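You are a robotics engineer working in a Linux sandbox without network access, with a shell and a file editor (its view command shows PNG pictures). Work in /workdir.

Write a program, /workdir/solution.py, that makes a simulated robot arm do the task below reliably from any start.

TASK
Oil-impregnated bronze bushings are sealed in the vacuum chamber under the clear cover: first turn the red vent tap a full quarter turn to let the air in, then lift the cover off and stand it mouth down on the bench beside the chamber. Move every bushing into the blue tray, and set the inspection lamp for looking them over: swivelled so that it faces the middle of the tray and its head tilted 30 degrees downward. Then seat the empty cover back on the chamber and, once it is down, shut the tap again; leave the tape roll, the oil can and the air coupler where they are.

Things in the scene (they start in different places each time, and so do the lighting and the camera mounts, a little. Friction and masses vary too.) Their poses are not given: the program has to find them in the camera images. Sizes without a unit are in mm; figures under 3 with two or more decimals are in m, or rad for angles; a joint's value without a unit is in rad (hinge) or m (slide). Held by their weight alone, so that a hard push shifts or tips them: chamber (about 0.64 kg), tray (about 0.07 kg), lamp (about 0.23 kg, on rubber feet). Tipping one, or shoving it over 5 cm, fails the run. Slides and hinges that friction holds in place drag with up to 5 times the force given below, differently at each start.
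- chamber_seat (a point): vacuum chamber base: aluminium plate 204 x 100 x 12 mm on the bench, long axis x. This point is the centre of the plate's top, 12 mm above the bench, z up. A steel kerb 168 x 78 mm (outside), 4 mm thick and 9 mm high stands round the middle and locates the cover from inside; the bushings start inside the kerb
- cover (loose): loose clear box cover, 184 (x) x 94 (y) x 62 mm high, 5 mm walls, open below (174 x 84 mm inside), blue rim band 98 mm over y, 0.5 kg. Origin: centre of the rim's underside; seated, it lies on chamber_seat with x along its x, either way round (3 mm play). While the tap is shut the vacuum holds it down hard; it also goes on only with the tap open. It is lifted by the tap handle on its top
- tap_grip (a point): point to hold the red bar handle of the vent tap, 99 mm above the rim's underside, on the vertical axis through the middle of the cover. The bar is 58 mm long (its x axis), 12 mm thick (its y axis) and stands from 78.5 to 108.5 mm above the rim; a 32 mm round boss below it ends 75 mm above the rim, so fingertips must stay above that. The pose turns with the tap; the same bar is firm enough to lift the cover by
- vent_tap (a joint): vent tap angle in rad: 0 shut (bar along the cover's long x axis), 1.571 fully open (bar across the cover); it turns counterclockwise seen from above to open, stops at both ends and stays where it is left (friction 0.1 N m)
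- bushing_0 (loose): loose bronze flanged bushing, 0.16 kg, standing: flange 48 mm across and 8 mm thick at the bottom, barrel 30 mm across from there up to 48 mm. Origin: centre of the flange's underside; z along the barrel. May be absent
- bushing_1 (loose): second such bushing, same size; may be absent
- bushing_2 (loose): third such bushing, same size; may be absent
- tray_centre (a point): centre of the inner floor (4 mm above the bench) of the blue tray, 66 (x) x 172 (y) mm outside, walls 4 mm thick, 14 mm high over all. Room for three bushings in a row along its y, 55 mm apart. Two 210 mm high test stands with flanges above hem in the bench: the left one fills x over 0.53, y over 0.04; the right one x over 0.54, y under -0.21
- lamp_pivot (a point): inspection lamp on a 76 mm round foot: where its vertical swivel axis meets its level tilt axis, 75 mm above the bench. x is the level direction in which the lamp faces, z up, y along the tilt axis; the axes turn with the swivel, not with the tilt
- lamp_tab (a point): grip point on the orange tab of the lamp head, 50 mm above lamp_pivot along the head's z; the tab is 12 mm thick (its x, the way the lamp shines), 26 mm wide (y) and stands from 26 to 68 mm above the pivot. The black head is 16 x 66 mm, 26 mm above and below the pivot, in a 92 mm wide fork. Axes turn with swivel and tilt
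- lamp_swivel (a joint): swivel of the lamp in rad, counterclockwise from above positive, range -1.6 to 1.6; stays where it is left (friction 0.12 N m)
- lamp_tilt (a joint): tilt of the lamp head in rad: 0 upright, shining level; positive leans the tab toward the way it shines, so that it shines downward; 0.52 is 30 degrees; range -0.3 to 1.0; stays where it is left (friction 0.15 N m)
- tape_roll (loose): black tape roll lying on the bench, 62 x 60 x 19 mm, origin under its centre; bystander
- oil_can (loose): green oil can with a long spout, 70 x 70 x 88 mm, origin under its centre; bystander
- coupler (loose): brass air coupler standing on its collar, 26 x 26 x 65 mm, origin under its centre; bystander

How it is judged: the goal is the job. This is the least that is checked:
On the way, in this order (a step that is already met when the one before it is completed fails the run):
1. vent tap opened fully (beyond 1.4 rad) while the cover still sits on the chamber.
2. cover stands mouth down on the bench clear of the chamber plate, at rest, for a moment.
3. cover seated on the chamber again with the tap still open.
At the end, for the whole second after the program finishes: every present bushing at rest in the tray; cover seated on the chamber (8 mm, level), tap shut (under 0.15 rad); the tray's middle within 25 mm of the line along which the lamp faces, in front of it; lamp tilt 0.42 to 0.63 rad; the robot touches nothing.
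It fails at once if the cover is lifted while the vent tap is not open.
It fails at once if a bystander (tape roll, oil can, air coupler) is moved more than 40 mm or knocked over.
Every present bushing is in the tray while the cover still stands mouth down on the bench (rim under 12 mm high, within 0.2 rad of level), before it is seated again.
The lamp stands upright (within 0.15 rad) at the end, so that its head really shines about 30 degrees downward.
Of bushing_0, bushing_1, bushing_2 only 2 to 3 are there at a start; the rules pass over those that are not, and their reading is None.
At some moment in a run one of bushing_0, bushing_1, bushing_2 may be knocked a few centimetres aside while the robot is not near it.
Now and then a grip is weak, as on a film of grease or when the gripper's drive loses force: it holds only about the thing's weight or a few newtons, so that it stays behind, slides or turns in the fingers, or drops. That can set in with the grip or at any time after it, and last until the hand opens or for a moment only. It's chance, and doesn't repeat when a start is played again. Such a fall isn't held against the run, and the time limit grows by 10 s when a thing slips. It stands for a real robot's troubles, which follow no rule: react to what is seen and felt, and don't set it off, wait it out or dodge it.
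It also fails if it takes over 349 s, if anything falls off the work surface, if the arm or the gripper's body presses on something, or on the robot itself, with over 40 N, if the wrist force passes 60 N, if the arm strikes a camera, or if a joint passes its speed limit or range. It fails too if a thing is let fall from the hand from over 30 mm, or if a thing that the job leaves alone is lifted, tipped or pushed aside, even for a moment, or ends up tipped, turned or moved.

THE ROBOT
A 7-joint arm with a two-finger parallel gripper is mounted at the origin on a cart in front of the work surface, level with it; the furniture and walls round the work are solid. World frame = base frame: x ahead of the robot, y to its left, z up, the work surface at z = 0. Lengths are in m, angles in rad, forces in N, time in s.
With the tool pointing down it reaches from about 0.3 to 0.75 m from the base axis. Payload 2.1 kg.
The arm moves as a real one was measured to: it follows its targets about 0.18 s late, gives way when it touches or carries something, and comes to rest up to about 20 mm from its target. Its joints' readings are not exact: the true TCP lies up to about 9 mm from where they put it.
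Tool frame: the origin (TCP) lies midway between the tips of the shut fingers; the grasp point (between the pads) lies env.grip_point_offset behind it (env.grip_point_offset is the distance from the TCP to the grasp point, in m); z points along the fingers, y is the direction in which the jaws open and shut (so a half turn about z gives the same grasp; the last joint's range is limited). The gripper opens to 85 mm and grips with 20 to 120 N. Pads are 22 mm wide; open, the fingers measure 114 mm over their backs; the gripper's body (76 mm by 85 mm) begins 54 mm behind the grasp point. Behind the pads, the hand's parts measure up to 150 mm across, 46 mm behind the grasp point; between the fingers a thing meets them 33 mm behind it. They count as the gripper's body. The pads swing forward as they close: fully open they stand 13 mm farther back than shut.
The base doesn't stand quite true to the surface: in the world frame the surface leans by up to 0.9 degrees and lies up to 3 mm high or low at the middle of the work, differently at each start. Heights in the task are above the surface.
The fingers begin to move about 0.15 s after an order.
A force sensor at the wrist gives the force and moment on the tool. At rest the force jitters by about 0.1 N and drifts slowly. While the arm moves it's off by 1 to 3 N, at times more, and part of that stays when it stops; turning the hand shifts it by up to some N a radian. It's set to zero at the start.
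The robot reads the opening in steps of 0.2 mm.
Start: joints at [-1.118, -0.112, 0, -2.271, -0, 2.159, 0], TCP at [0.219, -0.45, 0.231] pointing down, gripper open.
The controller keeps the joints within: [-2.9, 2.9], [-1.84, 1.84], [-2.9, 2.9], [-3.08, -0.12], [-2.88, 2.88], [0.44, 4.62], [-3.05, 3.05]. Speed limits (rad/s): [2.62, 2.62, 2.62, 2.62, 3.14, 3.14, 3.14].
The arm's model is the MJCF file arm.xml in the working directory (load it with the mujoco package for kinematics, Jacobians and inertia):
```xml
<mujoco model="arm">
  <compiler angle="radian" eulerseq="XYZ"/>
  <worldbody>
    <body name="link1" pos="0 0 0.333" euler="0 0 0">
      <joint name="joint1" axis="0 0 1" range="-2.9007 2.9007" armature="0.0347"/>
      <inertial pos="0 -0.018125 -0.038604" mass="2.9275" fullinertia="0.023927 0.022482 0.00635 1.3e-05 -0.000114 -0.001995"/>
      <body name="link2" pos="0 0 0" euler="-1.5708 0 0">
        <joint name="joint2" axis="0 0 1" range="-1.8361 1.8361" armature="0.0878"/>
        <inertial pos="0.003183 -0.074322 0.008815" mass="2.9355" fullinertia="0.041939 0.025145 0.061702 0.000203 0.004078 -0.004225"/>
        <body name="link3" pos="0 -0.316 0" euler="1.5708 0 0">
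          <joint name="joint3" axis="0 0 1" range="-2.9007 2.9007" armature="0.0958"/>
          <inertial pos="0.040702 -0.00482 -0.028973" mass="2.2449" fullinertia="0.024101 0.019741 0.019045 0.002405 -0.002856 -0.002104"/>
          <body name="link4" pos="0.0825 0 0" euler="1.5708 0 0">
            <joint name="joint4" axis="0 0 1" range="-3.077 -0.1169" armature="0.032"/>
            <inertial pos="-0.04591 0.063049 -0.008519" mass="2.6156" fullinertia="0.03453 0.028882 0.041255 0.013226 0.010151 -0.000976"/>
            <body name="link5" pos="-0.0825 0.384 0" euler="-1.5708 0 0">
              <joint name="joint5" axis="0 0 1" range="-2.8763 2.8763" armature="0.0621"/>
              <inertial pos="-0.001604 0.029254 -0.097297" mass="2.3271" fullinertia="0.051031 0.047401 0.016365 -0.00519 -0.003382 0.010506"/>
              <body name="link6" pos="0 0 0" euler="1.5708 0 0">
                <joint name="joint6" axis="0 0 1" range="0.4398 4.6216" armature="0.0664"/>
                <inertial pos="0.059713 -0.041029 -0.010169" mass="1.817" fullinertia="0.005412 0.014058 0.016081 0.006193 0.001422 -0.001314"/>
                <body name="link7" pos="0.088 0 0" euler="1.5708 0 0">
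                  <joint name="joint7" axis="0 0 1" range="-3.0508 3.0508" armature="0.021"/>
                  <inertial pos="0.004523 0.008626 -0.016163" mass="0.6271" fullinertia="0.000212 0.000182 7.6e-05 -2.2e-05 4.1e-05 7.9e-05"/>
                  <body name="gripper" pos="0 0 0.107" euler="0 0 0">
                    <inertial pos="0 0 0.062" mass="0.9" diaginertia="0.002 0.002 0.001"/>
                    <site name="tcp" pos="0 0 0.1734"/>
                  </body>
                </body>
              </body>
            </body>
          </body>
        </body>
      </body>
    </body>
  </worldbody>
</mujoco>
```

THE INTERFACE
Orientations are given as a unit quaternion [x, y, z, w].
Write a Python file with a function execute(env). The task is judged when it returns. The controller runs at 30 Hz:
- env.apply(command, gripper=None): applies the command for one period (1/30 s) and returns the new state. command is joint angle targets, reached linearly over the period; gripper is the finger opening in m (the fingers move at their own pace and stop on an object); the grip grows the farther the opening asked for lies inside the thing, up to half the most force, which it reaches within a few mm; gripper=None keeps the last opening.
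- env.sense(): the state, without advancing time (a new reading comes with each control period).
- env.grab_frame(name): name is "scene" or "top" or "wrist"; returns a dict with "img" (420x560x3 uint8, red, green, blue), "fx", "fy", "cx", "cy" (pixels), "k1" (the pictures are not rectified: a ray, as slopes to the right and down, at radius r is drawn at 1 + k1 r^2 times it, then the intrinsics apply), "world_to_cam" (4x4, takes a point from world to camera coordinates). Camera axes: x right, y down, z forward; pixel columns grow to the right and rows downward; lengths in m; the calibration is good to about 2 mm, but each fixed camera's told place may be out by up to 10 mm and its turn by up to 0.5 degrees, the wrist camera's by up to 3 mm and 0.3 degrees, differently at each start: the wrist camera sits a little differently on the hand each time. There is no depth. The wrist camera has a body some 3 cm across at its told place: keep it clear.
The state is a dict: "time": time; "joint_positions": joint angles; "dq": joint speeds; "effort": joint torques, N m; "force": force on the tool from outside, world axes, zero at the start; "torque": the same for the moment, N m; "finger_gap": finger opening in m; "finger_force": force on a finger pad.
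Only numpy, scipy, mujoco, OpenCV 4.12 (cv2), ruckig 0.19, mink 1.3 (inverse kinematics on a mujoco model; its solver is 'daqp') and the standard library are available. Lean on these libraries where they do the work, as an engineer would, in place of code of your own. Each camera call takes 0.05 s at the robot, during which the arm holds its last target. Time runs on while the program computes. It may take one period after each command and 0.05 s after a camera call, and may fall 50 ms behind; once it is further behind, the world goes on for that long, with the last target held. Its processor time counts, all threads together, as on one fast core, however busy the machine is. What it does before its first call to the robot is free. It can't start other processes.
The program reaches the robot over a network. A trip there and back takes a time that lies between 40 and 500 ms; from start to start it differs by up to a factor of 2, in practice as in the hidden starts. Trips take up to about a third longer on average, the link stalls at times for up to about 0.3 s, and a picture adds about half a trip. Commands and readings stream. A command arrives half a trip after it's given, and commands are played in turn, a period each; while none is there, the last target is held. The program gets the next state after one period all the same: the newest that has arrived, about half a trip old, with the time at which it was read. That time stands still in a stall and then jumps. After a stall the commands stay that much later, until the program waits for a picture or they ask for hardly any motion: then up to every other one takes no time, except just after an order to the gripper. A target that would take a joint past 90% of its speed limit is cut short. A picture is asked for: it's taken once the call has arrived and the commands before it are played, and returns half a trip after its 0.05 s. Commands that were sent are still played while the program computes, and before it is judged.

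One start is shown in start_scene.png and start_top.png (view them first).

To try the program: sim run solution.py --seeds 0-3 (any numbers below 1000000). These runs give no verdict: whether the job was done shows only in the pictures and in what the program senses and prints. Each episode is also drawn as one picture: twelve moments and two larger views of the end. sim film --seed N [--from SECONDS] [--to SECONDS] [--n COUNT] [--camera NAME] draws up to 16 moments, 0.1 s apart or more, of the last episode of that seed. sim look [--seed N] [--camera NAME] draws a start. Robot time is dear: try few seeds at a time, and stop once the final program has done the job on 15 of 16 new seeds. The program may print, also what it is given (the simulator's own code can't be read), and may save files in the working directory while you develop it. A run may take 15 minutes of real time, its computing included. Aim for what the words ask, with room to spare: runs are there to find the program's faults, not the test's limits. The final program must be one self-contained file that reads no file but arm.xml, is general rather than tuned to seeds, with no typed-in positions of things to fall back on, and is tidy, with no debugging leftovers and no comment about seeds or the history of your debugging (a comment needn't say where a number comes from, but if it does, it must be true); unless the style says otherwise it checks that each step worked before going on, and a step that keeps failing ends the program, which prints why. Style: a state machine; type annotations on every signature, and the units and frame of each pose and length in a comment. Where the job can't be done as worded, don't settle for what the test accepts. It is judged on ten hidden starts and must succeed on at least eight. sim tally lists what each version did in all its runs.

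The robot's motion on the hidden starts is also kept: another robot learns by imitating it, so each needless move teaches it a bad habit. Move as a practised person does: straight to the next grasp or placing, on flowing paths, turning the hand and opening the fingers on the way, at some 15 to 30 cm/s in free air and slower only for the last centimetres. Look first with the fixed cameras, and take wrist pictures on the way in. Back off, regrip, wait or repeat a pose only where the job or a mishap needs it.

```bash
cd /workdir; ls -la; sim --help; nproc; python -c "import mujoco,cv2,mink,ruckig,sys;print(mujoco.__version__,cv2.__version__,sys.version)"
```

View /workdir/start_scene.png

View /workdir/start_top.png

```text
total 688
drwxr-xr-x  3 agent agent   4096 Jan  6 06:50 .
drwxr-xr-x 23 root  root    4096 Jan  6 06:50 ..
-rw-r--r--  1 agent agent   2521 Jan  1  1970 arm.xml
drwxr-xr-x  2 agent agent   4096 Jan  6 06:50 pics
-rw-r--r--  1 agent agent 389388 Jan  1  1970 start_scene.png
-rw-r--r--  1 agent agent 292263 Jan  1  1970 start_top.png
usage: sim [-h] {run,look,film,tally} ...

positional arguments:
  {run,look,film,tally}

options:
  -h, --help            show this help message and exit
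4
3.10.0 4.12.0 3.13.15 (main, Aug  5 2026, 12:25:43) [GCC 15.3.0]
```

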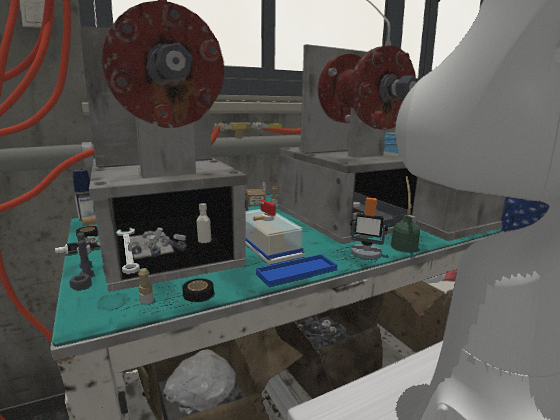

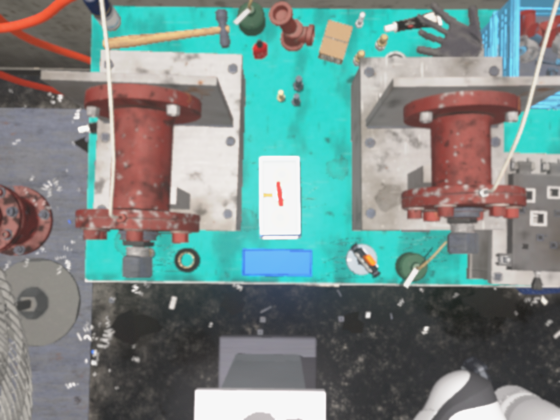

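```bash
cd /workdir; for c in run look film tally; do sim $c --help; done; ls pics; sim tally
```

```bash
cd /workdir; for s in 1 2 3; do sim look --seed $s; done; sim look --seed 1 --camera wrist; ls pics; python -c "import matplotlib; print(1)"; python -c "import PIL; print(1)"
```

```text
usage: sim run [-h] [--seeds SEEDS] [--film] program

positional arguments:
  program

options:
  -h, --help     show this help message and exit
  --seeds SEEDS
  --film
usage: sim look [-h] [--seed SEED] [--camera CAMERA]

options:
  -h, --help       show this help message and exit
  --seed SEED
  --camera CAMERA
usage: sim film [-h] [--seed SEED] [--from START] [--to STOP] [--n N]
                [--camera CAMERA]

options:
  -h, --help       show this help message and exit
  --seed SEED
  --from START
  --to STOP
  --n N
  --camera CAMERA
usage: sim tally [-h] [program]

positional arguments:
  program

options:
  -h, --help  show this help message and exit
no runs yet
```

```text
picture: /workdir/pics/look_1.png
picture: /workdir/pics/look_2.png
picture: /workdir/pics/look_3.png
picture: /workdir/pics/look_4.png
look_1.png
look_2.png
look_3.png
look_4.png
1
Traceback (most recent call last):
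  File "<string>", line 1, in <module>
    import matplotlib; print(1)
    ^^^^^^^^^^^^^^^^^
ModuleNotFoundError: No module named 'matplotlib'
```

View /workdir/pics/look_1.png

View /workdir/pics/look_2.png

View /workdir/pics/look_4.png

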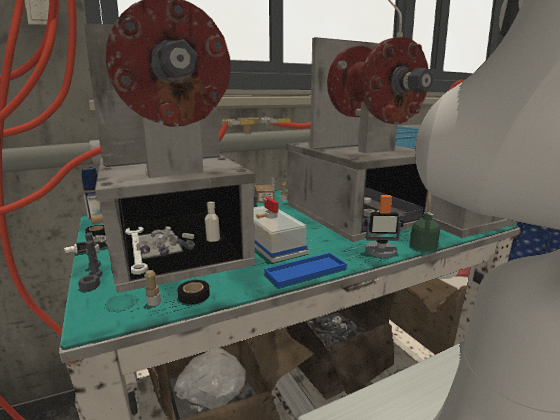

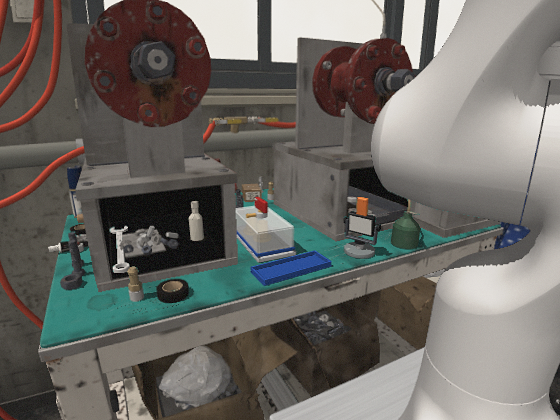

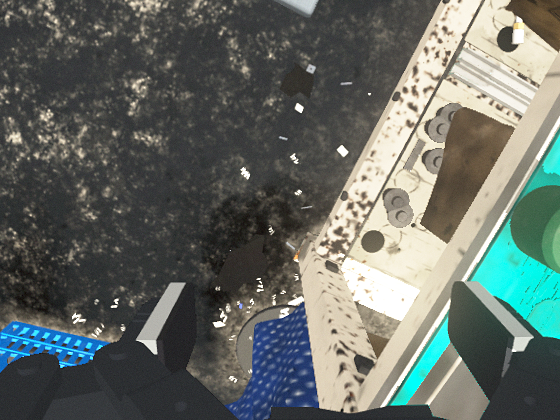

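```bash
cd /workdir; mkdir -p dev data; cat > dev/cap.py <<'E'
import pickle, time, numpy as np, os
def execute(env):
    s=env.sense()
    out={'s':s,'off':env.grip_point_offset}
    for n in ('scene','top','wrist'):
        out[n]=env.grab_frame(n)
        print(n,env.sense()['time'])
    k=len([f for f in os.listdir('data') if f.startswith('start')])
    pickle.dump(out,open('data/start_%d.pkl'%int(time.time()*1000),'wb'))
    np.set_printoptions(precision=4,suppress=True)
    print(s,env.grip_point_offset,[a for a in dir(env) if a[0]!='_'])
    for n in ('scene','top','wrist'):
        f=out[n]; print(n,{k:v for k,v in f.items() if k not in('img','world_to_cam')}); print(np.linalg.inv(f['world_to_cam']))
E
time sim run dev/cap.py --seeds 0-1; ls data pics
```

```text
seed 0: ran (2.1 s)
  peaks (forces smoothed over 0.04 s; joint_speed as a share of its limit): {'wrist_N': 0.06, 'joint_speed': 0.0}
  printed:
    scene 0.1917
    top 0.4667
    wrist 0.7167
    {'time': 0.0, 'joint_positions': array([-1.118 , -0.108 ,  0.    , -2.271 , -0.    ,  2.1591,  0.    ]), 'dq': array([-0.0024, -0.0007, -0.002 ,  0.0003,  0.001 ,  0.0039,  0.0002]), 'effort': array([ -0.0955, -27.0085,  -0.2212,  23.291 ,   0.6666,   2.5088,
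             0.0451]), 'force': array([0., 0., 0.]), 'torque': array([-0.0031, -0.002 , -0.0046]), 'finger_force': 0.0, 'finger_gap': 0.085405} 0.0187 ['Unreachable', 'apply', 'grab_frame', 'grip_point_offset', 'sense']
    scene {'fx': 348.68954693857637, 'fy': 348.68954693857637, 'cx': 280.14109342073476, 'cy': 212.59218279930911, 'k1': -0.07117802946077753}
    [[-0.474  -0.2728  0.8372 -0.1356]
     [-0.8798  0.1856 -0.4377  0.2878]
     [-0.036  -0.944  -0.328   0.3704]
     [ 0.      0.      0.      1.    ]]
    top {'fx': 570.5181759437348, 'fy': 570.5181759437348, 'cx': 281.2815846857611, 'cy': 216.29383726011864, 'k1': 0.025508550565044863}
    [[-0.0002 -0.9978  0.0659  0.5068]
     [-1.      0.0006  0.0071 -0.0478]
     [-0.0071 -0.0659 -0.9978  1.4154]
     [ 0.      0.      0.      1.    ]]
    wrist {'fx': 429.58004387460807, 'fy': 429.58004387460807, 'cx': 285.3064153743252, 'cy': 211.62134278992175, 'k1': -0.07613148487778958}
    [[ 0.899   0.4224  0.1155  0.1762]
     [ 0.4379 -0.8673 -0.2368 -0.3962]
     [ 0.0002  0.2635 -0.9647  0.3728]
     [ 0.      0.      0.      1.    ]]
seed 1: ran (2.43 s)
  peaks (forces smoothed over 0.04 s; joint_speed as a share of its limit): {'wrist_N': 0.04, 'joint_speed': 0.0}
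  printed:
    scene 0.2583
    top 0.6167
    wrist 1.025
    {'time': 0.0, 'joint_positions': array([-1.118 , -0.108 ,  0.    , -2.271 ,  0.    ,  2.1592, -0.    ]), 'dq': array([-0.0021, -0.0004,  0.0029,  0.0017,  0.0017,  0.0018,  0.0009]), 'effort': array([  0.3066, -27.0771,   0.2234,  23.2729,   0.6762,   2.5046,
             0.0448]), 'force': array([0., 0., 0.]), 'torque': array([ 0.0045, -0.0104,  0.0031]), 'finger_force': 0.0, 'finger_gap': 0.085405} 0.0187 ['Unreachable', 'apply', 'grab_frame', 'grip_point_offset', 'sense']
    scene {'fx': 348.68954693857637, 'fy': 348.68954693857637, 'cx': 280.14109342073476, 'cy': 212.59218279930911, 'k1': -0.07117802946077753}
    [[-0.4398 -0.3006  0.8463 -0.1133]
     [-0.8981  0.1481 -0.4142  0.3107]
     [-0.0008 -0.9422 -0.3351  0.3717]
     [ 0.      0.      0.      1.    ]]
    top {'fx': 570.5181759437348, 'fy': 570.5181759437348, 'cx': 281.2815846857611, 'cy': 216.29383726011864, 'k1': 0.025508550565044863}
    [[-0.0191 -0.9994  0.0296  0.5187]
     [-0.9998  0.019  -0.0048 -0.044 ]
     [ 0.0042 -0.0296 -0.9996  1.4057]
     [ 0.      0.      0.      1.    ]]
    wrist {'fx': 429.58004387460807, 'fy': 429.58004387460807, 'cx': 285.3064153743252, 'cy': 211.62134278992175, 'k1': -0.07613148487778958}
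    [[ 0.899   0.4224  0.1155  0.1762]
     [ 0.4379 -0.8673 -0.2368 -0.3962]
     [ 0.0002  0.2635 -0.9647  0.3728]
     [ 0.      0.      0.      1.    ]]
2 run
data:
start_1799218301319.pkl
start_1799218302273.pkl

pics:
look_1.png
look_2.png
look_3.png
look_4.png

real	0m7.059s
user	0m0.024s
sys	0m0.008s
```

```bash
cd /workdir; sim run dev/cap.py --seeds 2-15 | grep -E "seed|wrist 0|wrist 1"; cat > dev/common.py <<'E'
import pickle,glob,numpy as np,cv2
np.set_printoptions(precision=4,suppress=True,linewidth=150)
def starts(): return [pickle.load(open(f,'rb')) for f in sorted(glob.glob('/workdir/data/start_*.pkl'))]
def proj(f,P):
    P=np.asarray(P,float); T=f['world_to_cam']; c=P@T[:3,:3].T+T[:3,3]
    s=c[...,:2]/c[...,2:]; s=s*(1+f['k1']*(s**2).sum(-1,keepdims=True))
    return s*[f['fx'],f['fy']]+[f['cx'],f['cy']]
def ortho(f,x0,x1,y0,y1,z,res):
    xs=np.arange(x1,x0,-res); ys=np.arange(y1,y0,-res)
    X,Y=np.meshgrid(xs,ys,indexing='ij'); uv=proj(f,np.stack([X,Y,X*0+z],-1)).astype(np.float32)
    return cv2.remap(f['img'],uv[...,0],uv[...,1],cv2.INTER_CUBIC)
def save(n,im): cv2.imwrite('/workdir/pics/'+n+'.png',im[...,::-1])
def tile(ims,c):
    while len(ims)%c: ims=ims+[ims[0]*0]
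    return np.vstack([np.hstack(ims[i:i+c]) for i in range(0,len(ims),c)])
E
cat > dev/v1.py <<'E'
from common import *
S=starts()
save('a',tile([ortho(s['top'],.35,.85,-.55,.25,0,.0016) for s in S],4))
save('b',tile([cv2.resize(s['scene']['img'][170:310,220:450],None,fx=2.2,fy=2.2,interpolation=cv2.INTER_CUBIC) for s in S],4))
im=ortho(S[0]['top'],.25,1.05,-.7,.35,0,.0008).copy()
for x in np.arange(.3,1.05,.1):
    r=int((1.05-x)/.0008); cv2.line(im,(0,r),(2000,r),(255,255,0),1); cv2.putText(im,'%.1f'%x,(0,r),0,.5,(255,0,0),2)
for y in np.arange(-.6,.35,.1):
    r=int((.35-y)/.0008); cv2.line(im,(r,0),(r,2000),(255,255,0),1); cv2.putText(im,'%.1f'%y,(r,15),0,.5,(255,0,0),2)
save('c',im)
E
cd dev; python v1.py
```

View /workdir/pics/a.png

View /workdir/pics/b.png

View /workdir/pics/c.png

```text
seed 2: ran (2.07 s)
    wrist 0.6917
seed 3: ran (2.06 s)
    wrist 0.6917
seed 4: ran (2.12 s)
    wrist 0.7417
seed 5: ran (2.4 s)
    wrist 0.9917
seed 6: ran (2.18 s)
    wrist 0.8
seed 7: ran (2.0 s)
    wrist 0.6333
seed 8: ran (2.28 s)
    wrist 0.8917
seed 9: ran (2.34 s)
    wrist 0.9167
seed 10: ran (2.2 s)
    wrist 0.825
seed 11: ran (2.2 s)
    wrist 0.8
seed 12: ran (2.48 s)
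    wrist 1.075
seed 13: ran (2.23 s)
    wrist 0.85
seed 14: ran (2.54 s)
    wrist 1.1083
seed 15: ran (2.19 s)
    wrist 0.8167
```

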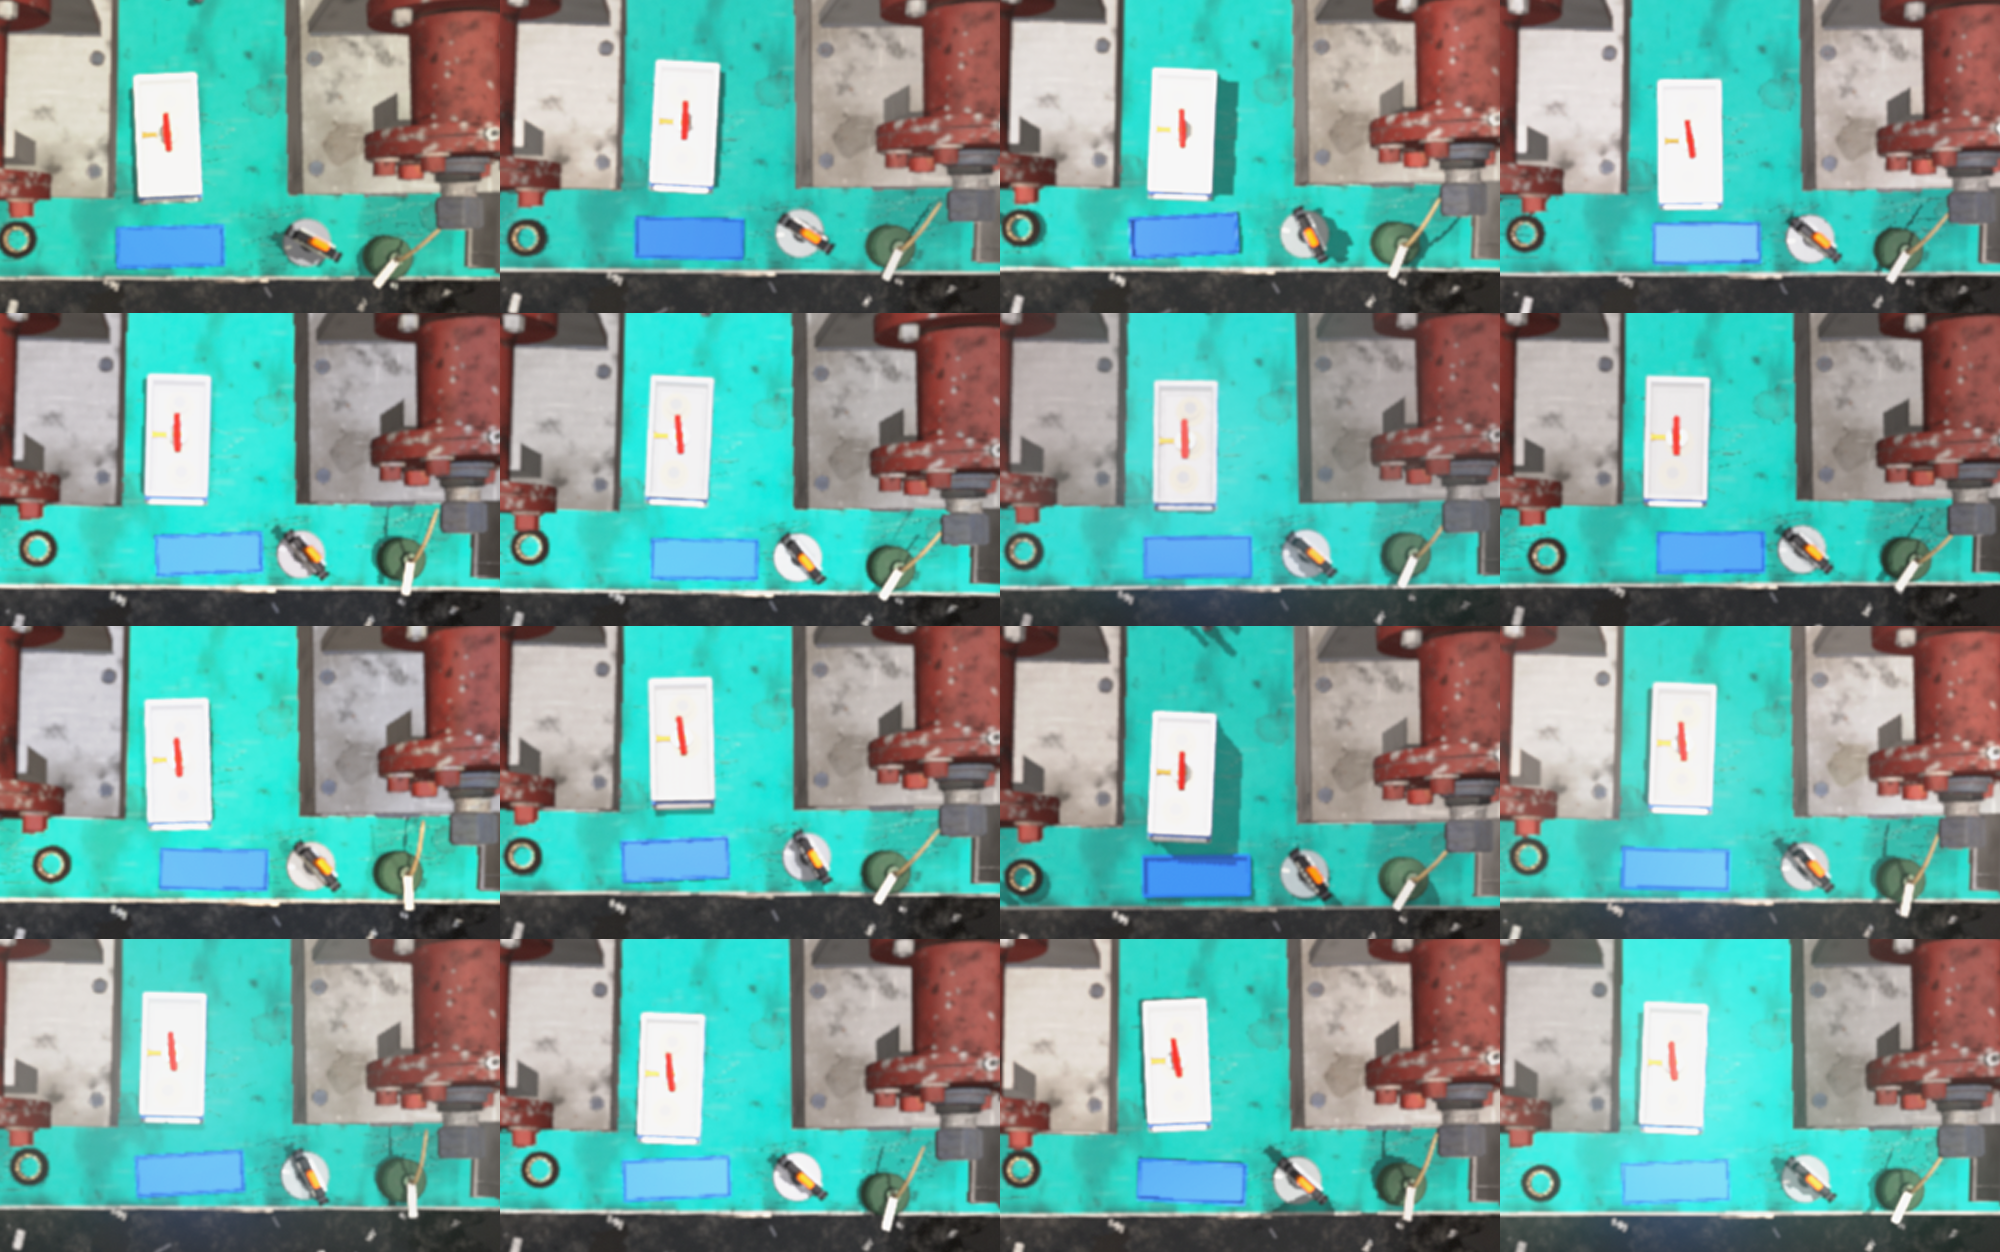

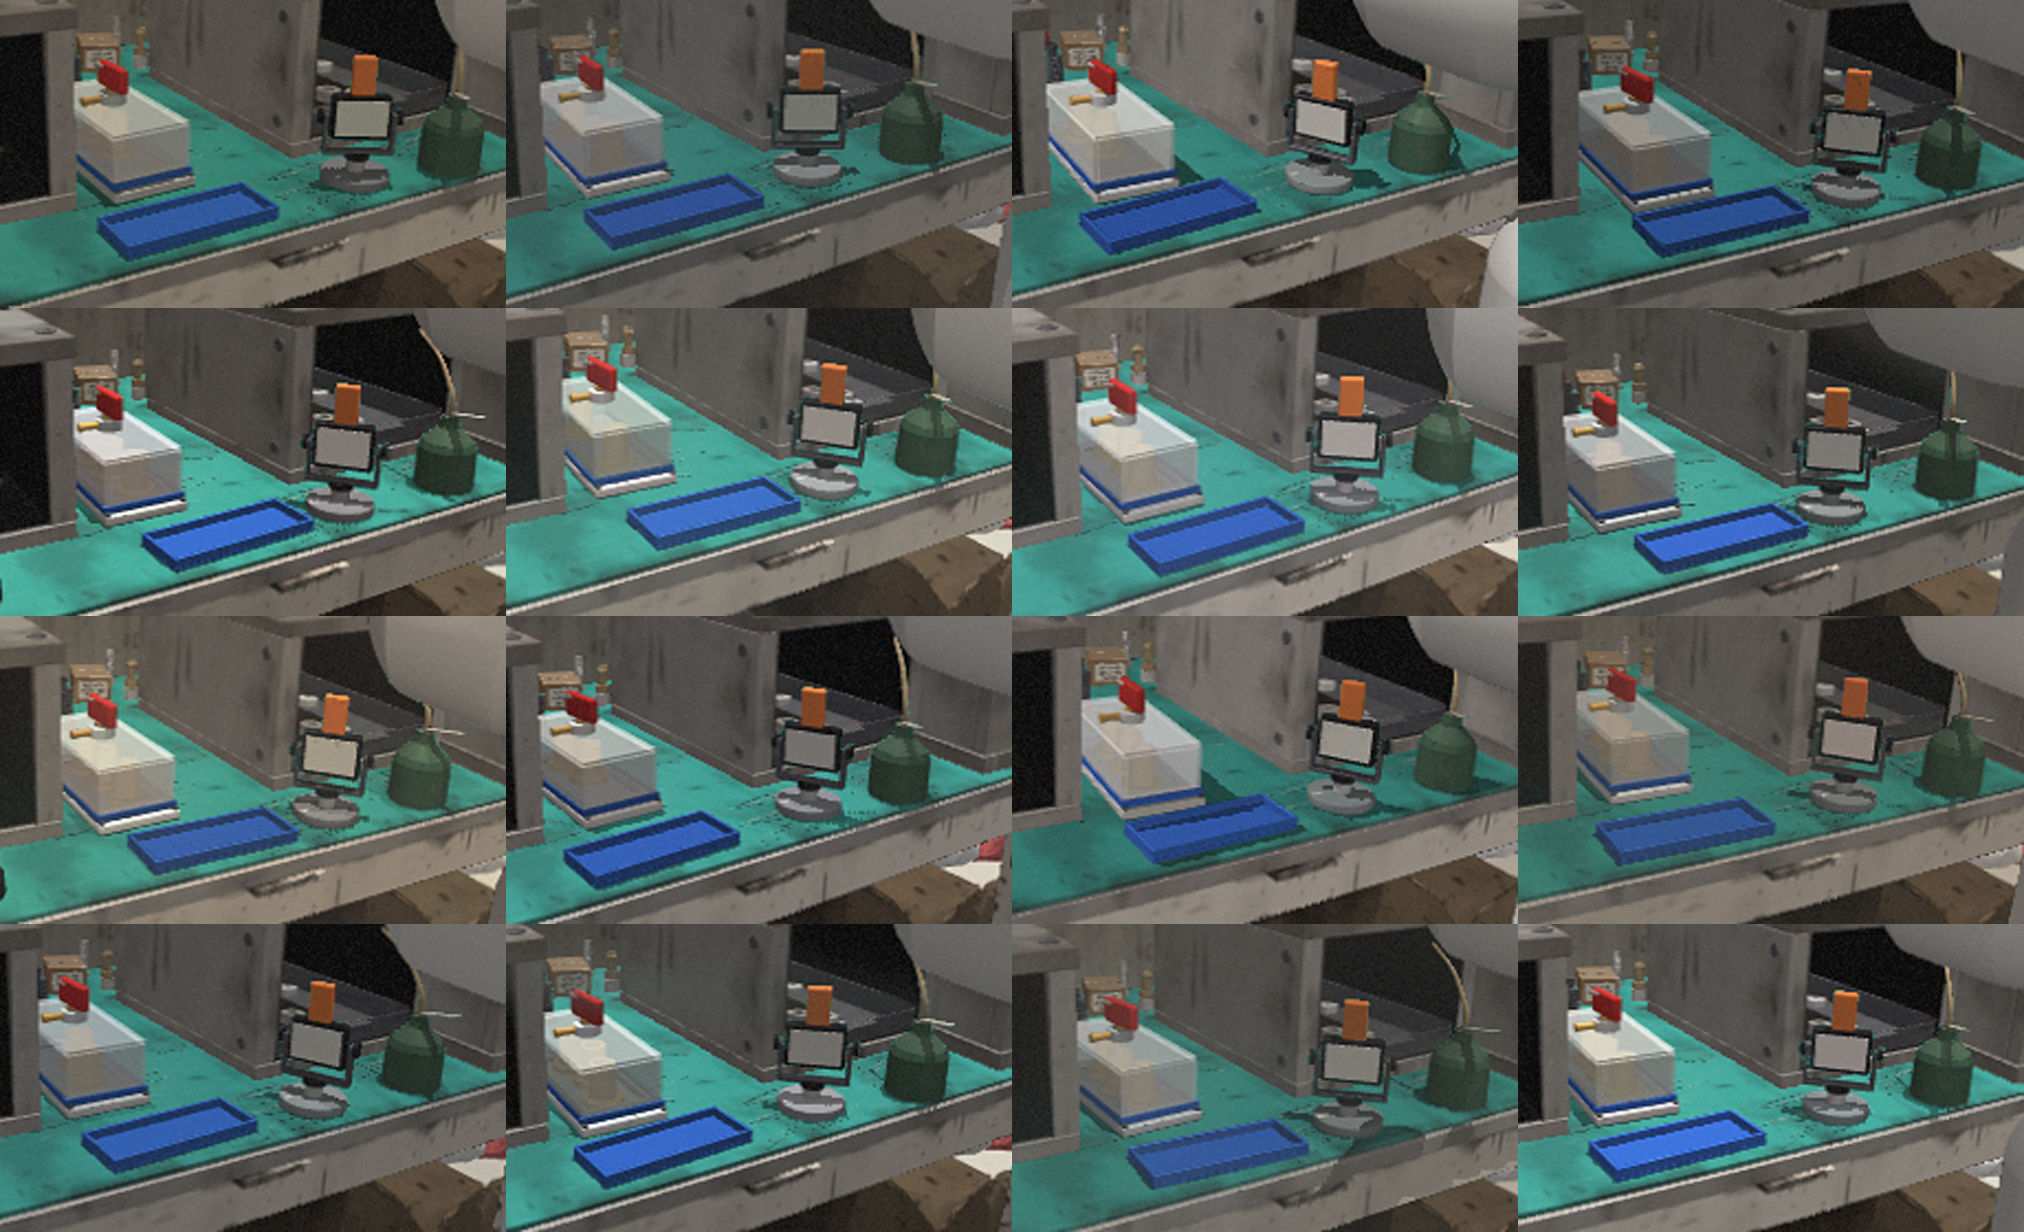

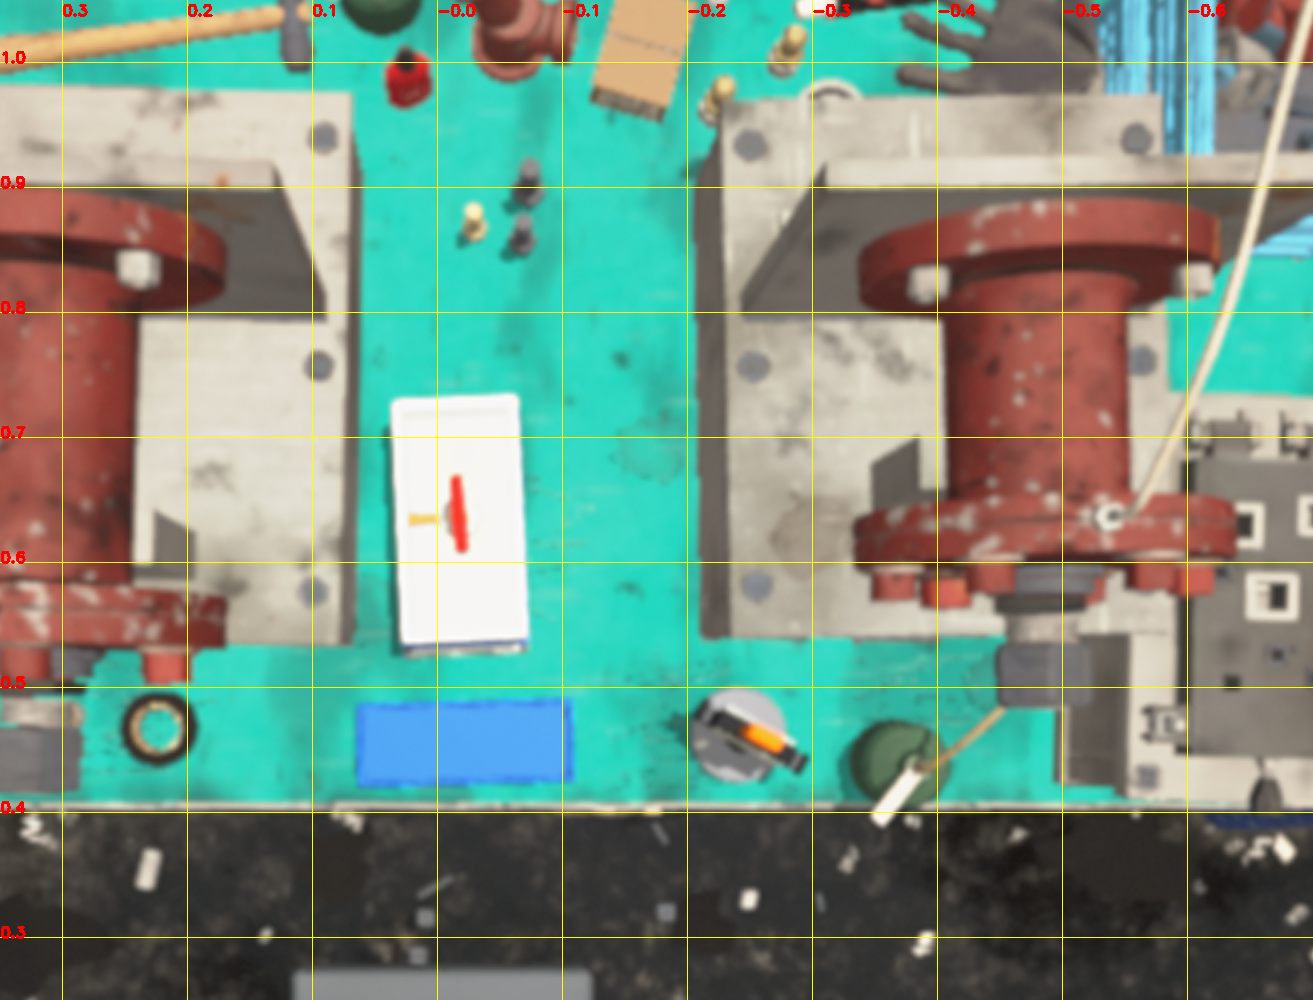

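```bash
cd /workdir; cat > dev/sysid.py <<'E'
import pickle, time, numpy as np, mujoco
from scipy.spatial.transform import Rotation as R
m=mujoco.MjModel.from_xml_path('arm.xml'); d=mujoco.MjData(m)
def fk(q):
    d.qpos[:]=q; mujoco.mj_kinematics(m,d); mujoco.mj_comPos(m,d)
    J=np.zeros((6,7)); mujoco.mj_jacSite(m,d,J[:3],J[3:],0)
    return d.site_xpos[0].copy(), d.site_xmat[0].reshape(3,3).copy(), J
def rot(v): return (R.from_euler('z',v[3])*R.from_euler('y',v[4])*R.from_euler('x',np.pi)).as_matrix()
def ik(v,q):
    for _ in range(4):
        p,M,J=fk(q); e=np.r_[v[:3]-p,R.from_matrix(rot(v)@M.T).as_rotvec()]
        Jp=np.linalg.pinv(J); n=np.zeros(7); n[2]=-0.2*q[2]
        q=q+Jp@e+(np.eye(7)-Jp@J)@n
    return q
def execute(env):
    s=env.sense(); q=s['joint_positions'].copy(); p,M,_=fk(q); print(p,M)
    v=np.r_[p,np.arctan2(M[1,0],M[0,0]),0]
    log=[];pics=[]
    def go(t,T,g=None,hold=0):
        nonlocal v,q
        t=np.array(t,float); n=int(T*30)
        for i in range(n+int(hold*30)):
            u=min(1,(i+1)/n); u=u**3*(10-15*u+6*u*u)
            q=ik(v+(t-v)*u,q); s=env.apply(q,g); log.append((q.copy(),g,s))
        v=t
    def pic(n='wrist'):
        f=env.grab_frame(n); f['name']=n; f['i']=len(log); f['s']=env.sense(); pics.append(f)
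    pic('top');pic('scene');pic()
    go([.3,-.3,.3,-.5,0],1.5,.04)
    go([.45,-.22,.26,0,0],1.5,.04);pic();go(v,1);pic()
    go([.48,-.07,.22,0,0],1.5,.03);pic();go(v,1);pic()
    go([.62,-.06,.24,0,0],1.5,.0,hold=1);pic()
    go([.62,-.06,.17,0,0],1.0,.03,hold=1);pic();pic('top');pic('scene')
    for ax in range(3):
        for dd in (-.01,.01):
            t=v.copy();t[ax]+=dd;go(t,1.0,hold=.5)
    go([.62,-.07,.17,1.57,0],2.0,.045,hold=.7);pic()
    go([.62,-.07,.24,.8,0],1.5,.085,hold=.7);pic()
    go([.46,-.07,.14,.8,0],1.5,.045,hold=.7);pic()
    go([.46,-.07,.24,.8,0],1.0,.045)
    go([.45,-.24,.21,.8,0],1.5,.035,hold=.7);pic()
    go([.45,-.24,.21,0,0],1.5,.012,hold=.7);pic()
    pickle.dump((log,pics),open('data/sysid_%d.pkl'%int(time.time()*1000),'wb'))
E
sim run dev/sysid.py --seeds 0-1
cat > dev/v2.py <<'E'
from common import *
for k,f in enumerate(sorted(glob.glob('/workdir/data/sysid*'))):
    log,pics=pickle.load(open(f,'rb'))
    save('s%d'%k,tile([p['img'] for p in pics if p['name']=='wrist'],3))
E
cd dev; python v2.py
```

View /workdir/pics/s0.png

```text
seed 0: ran (38.14 s)
  peaks (forces smoothed over 0.04 s; joint_speed as a share of its limit): {'wrist_N': 1.03, 'joint_speed': 0.46}
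  printed:
    [ 0.21855066 -0.44920465  0.22945154] [[ 4.37471946e-01 -8.99230530e-01 -1.65832532e-03]
     [-8.99224024e-01 -4.37475089e-01  3.42077578e-03]
     [-3.80154203e-03 -5.28747317e-06 -9.99992774e-01]]
seed 1: ran (40.1 s)
  peaks (forces smoothed over 0.04 s; joint_speed as a share of its limit): {'wrist_N': 1.05, 'joint_speed': 0.47}
  printed:
    [ 0.21855025 -0.44920718  0.22944364] [[ 4.37484853e-01 -8.99224263e-01 -1.65172743e-03]
     [-8.99217771e-01 -4.37487971e-01  3.41705038e-03]
     [-3.79530549e-03 -9.64512825e-06 -9.99992798e-01]]
seed 0 drawn, picture: /workdir/pics/film_18_0.png
seed 1 drawn, picture: /workdir/pics/film_18_1.png
2 run
```

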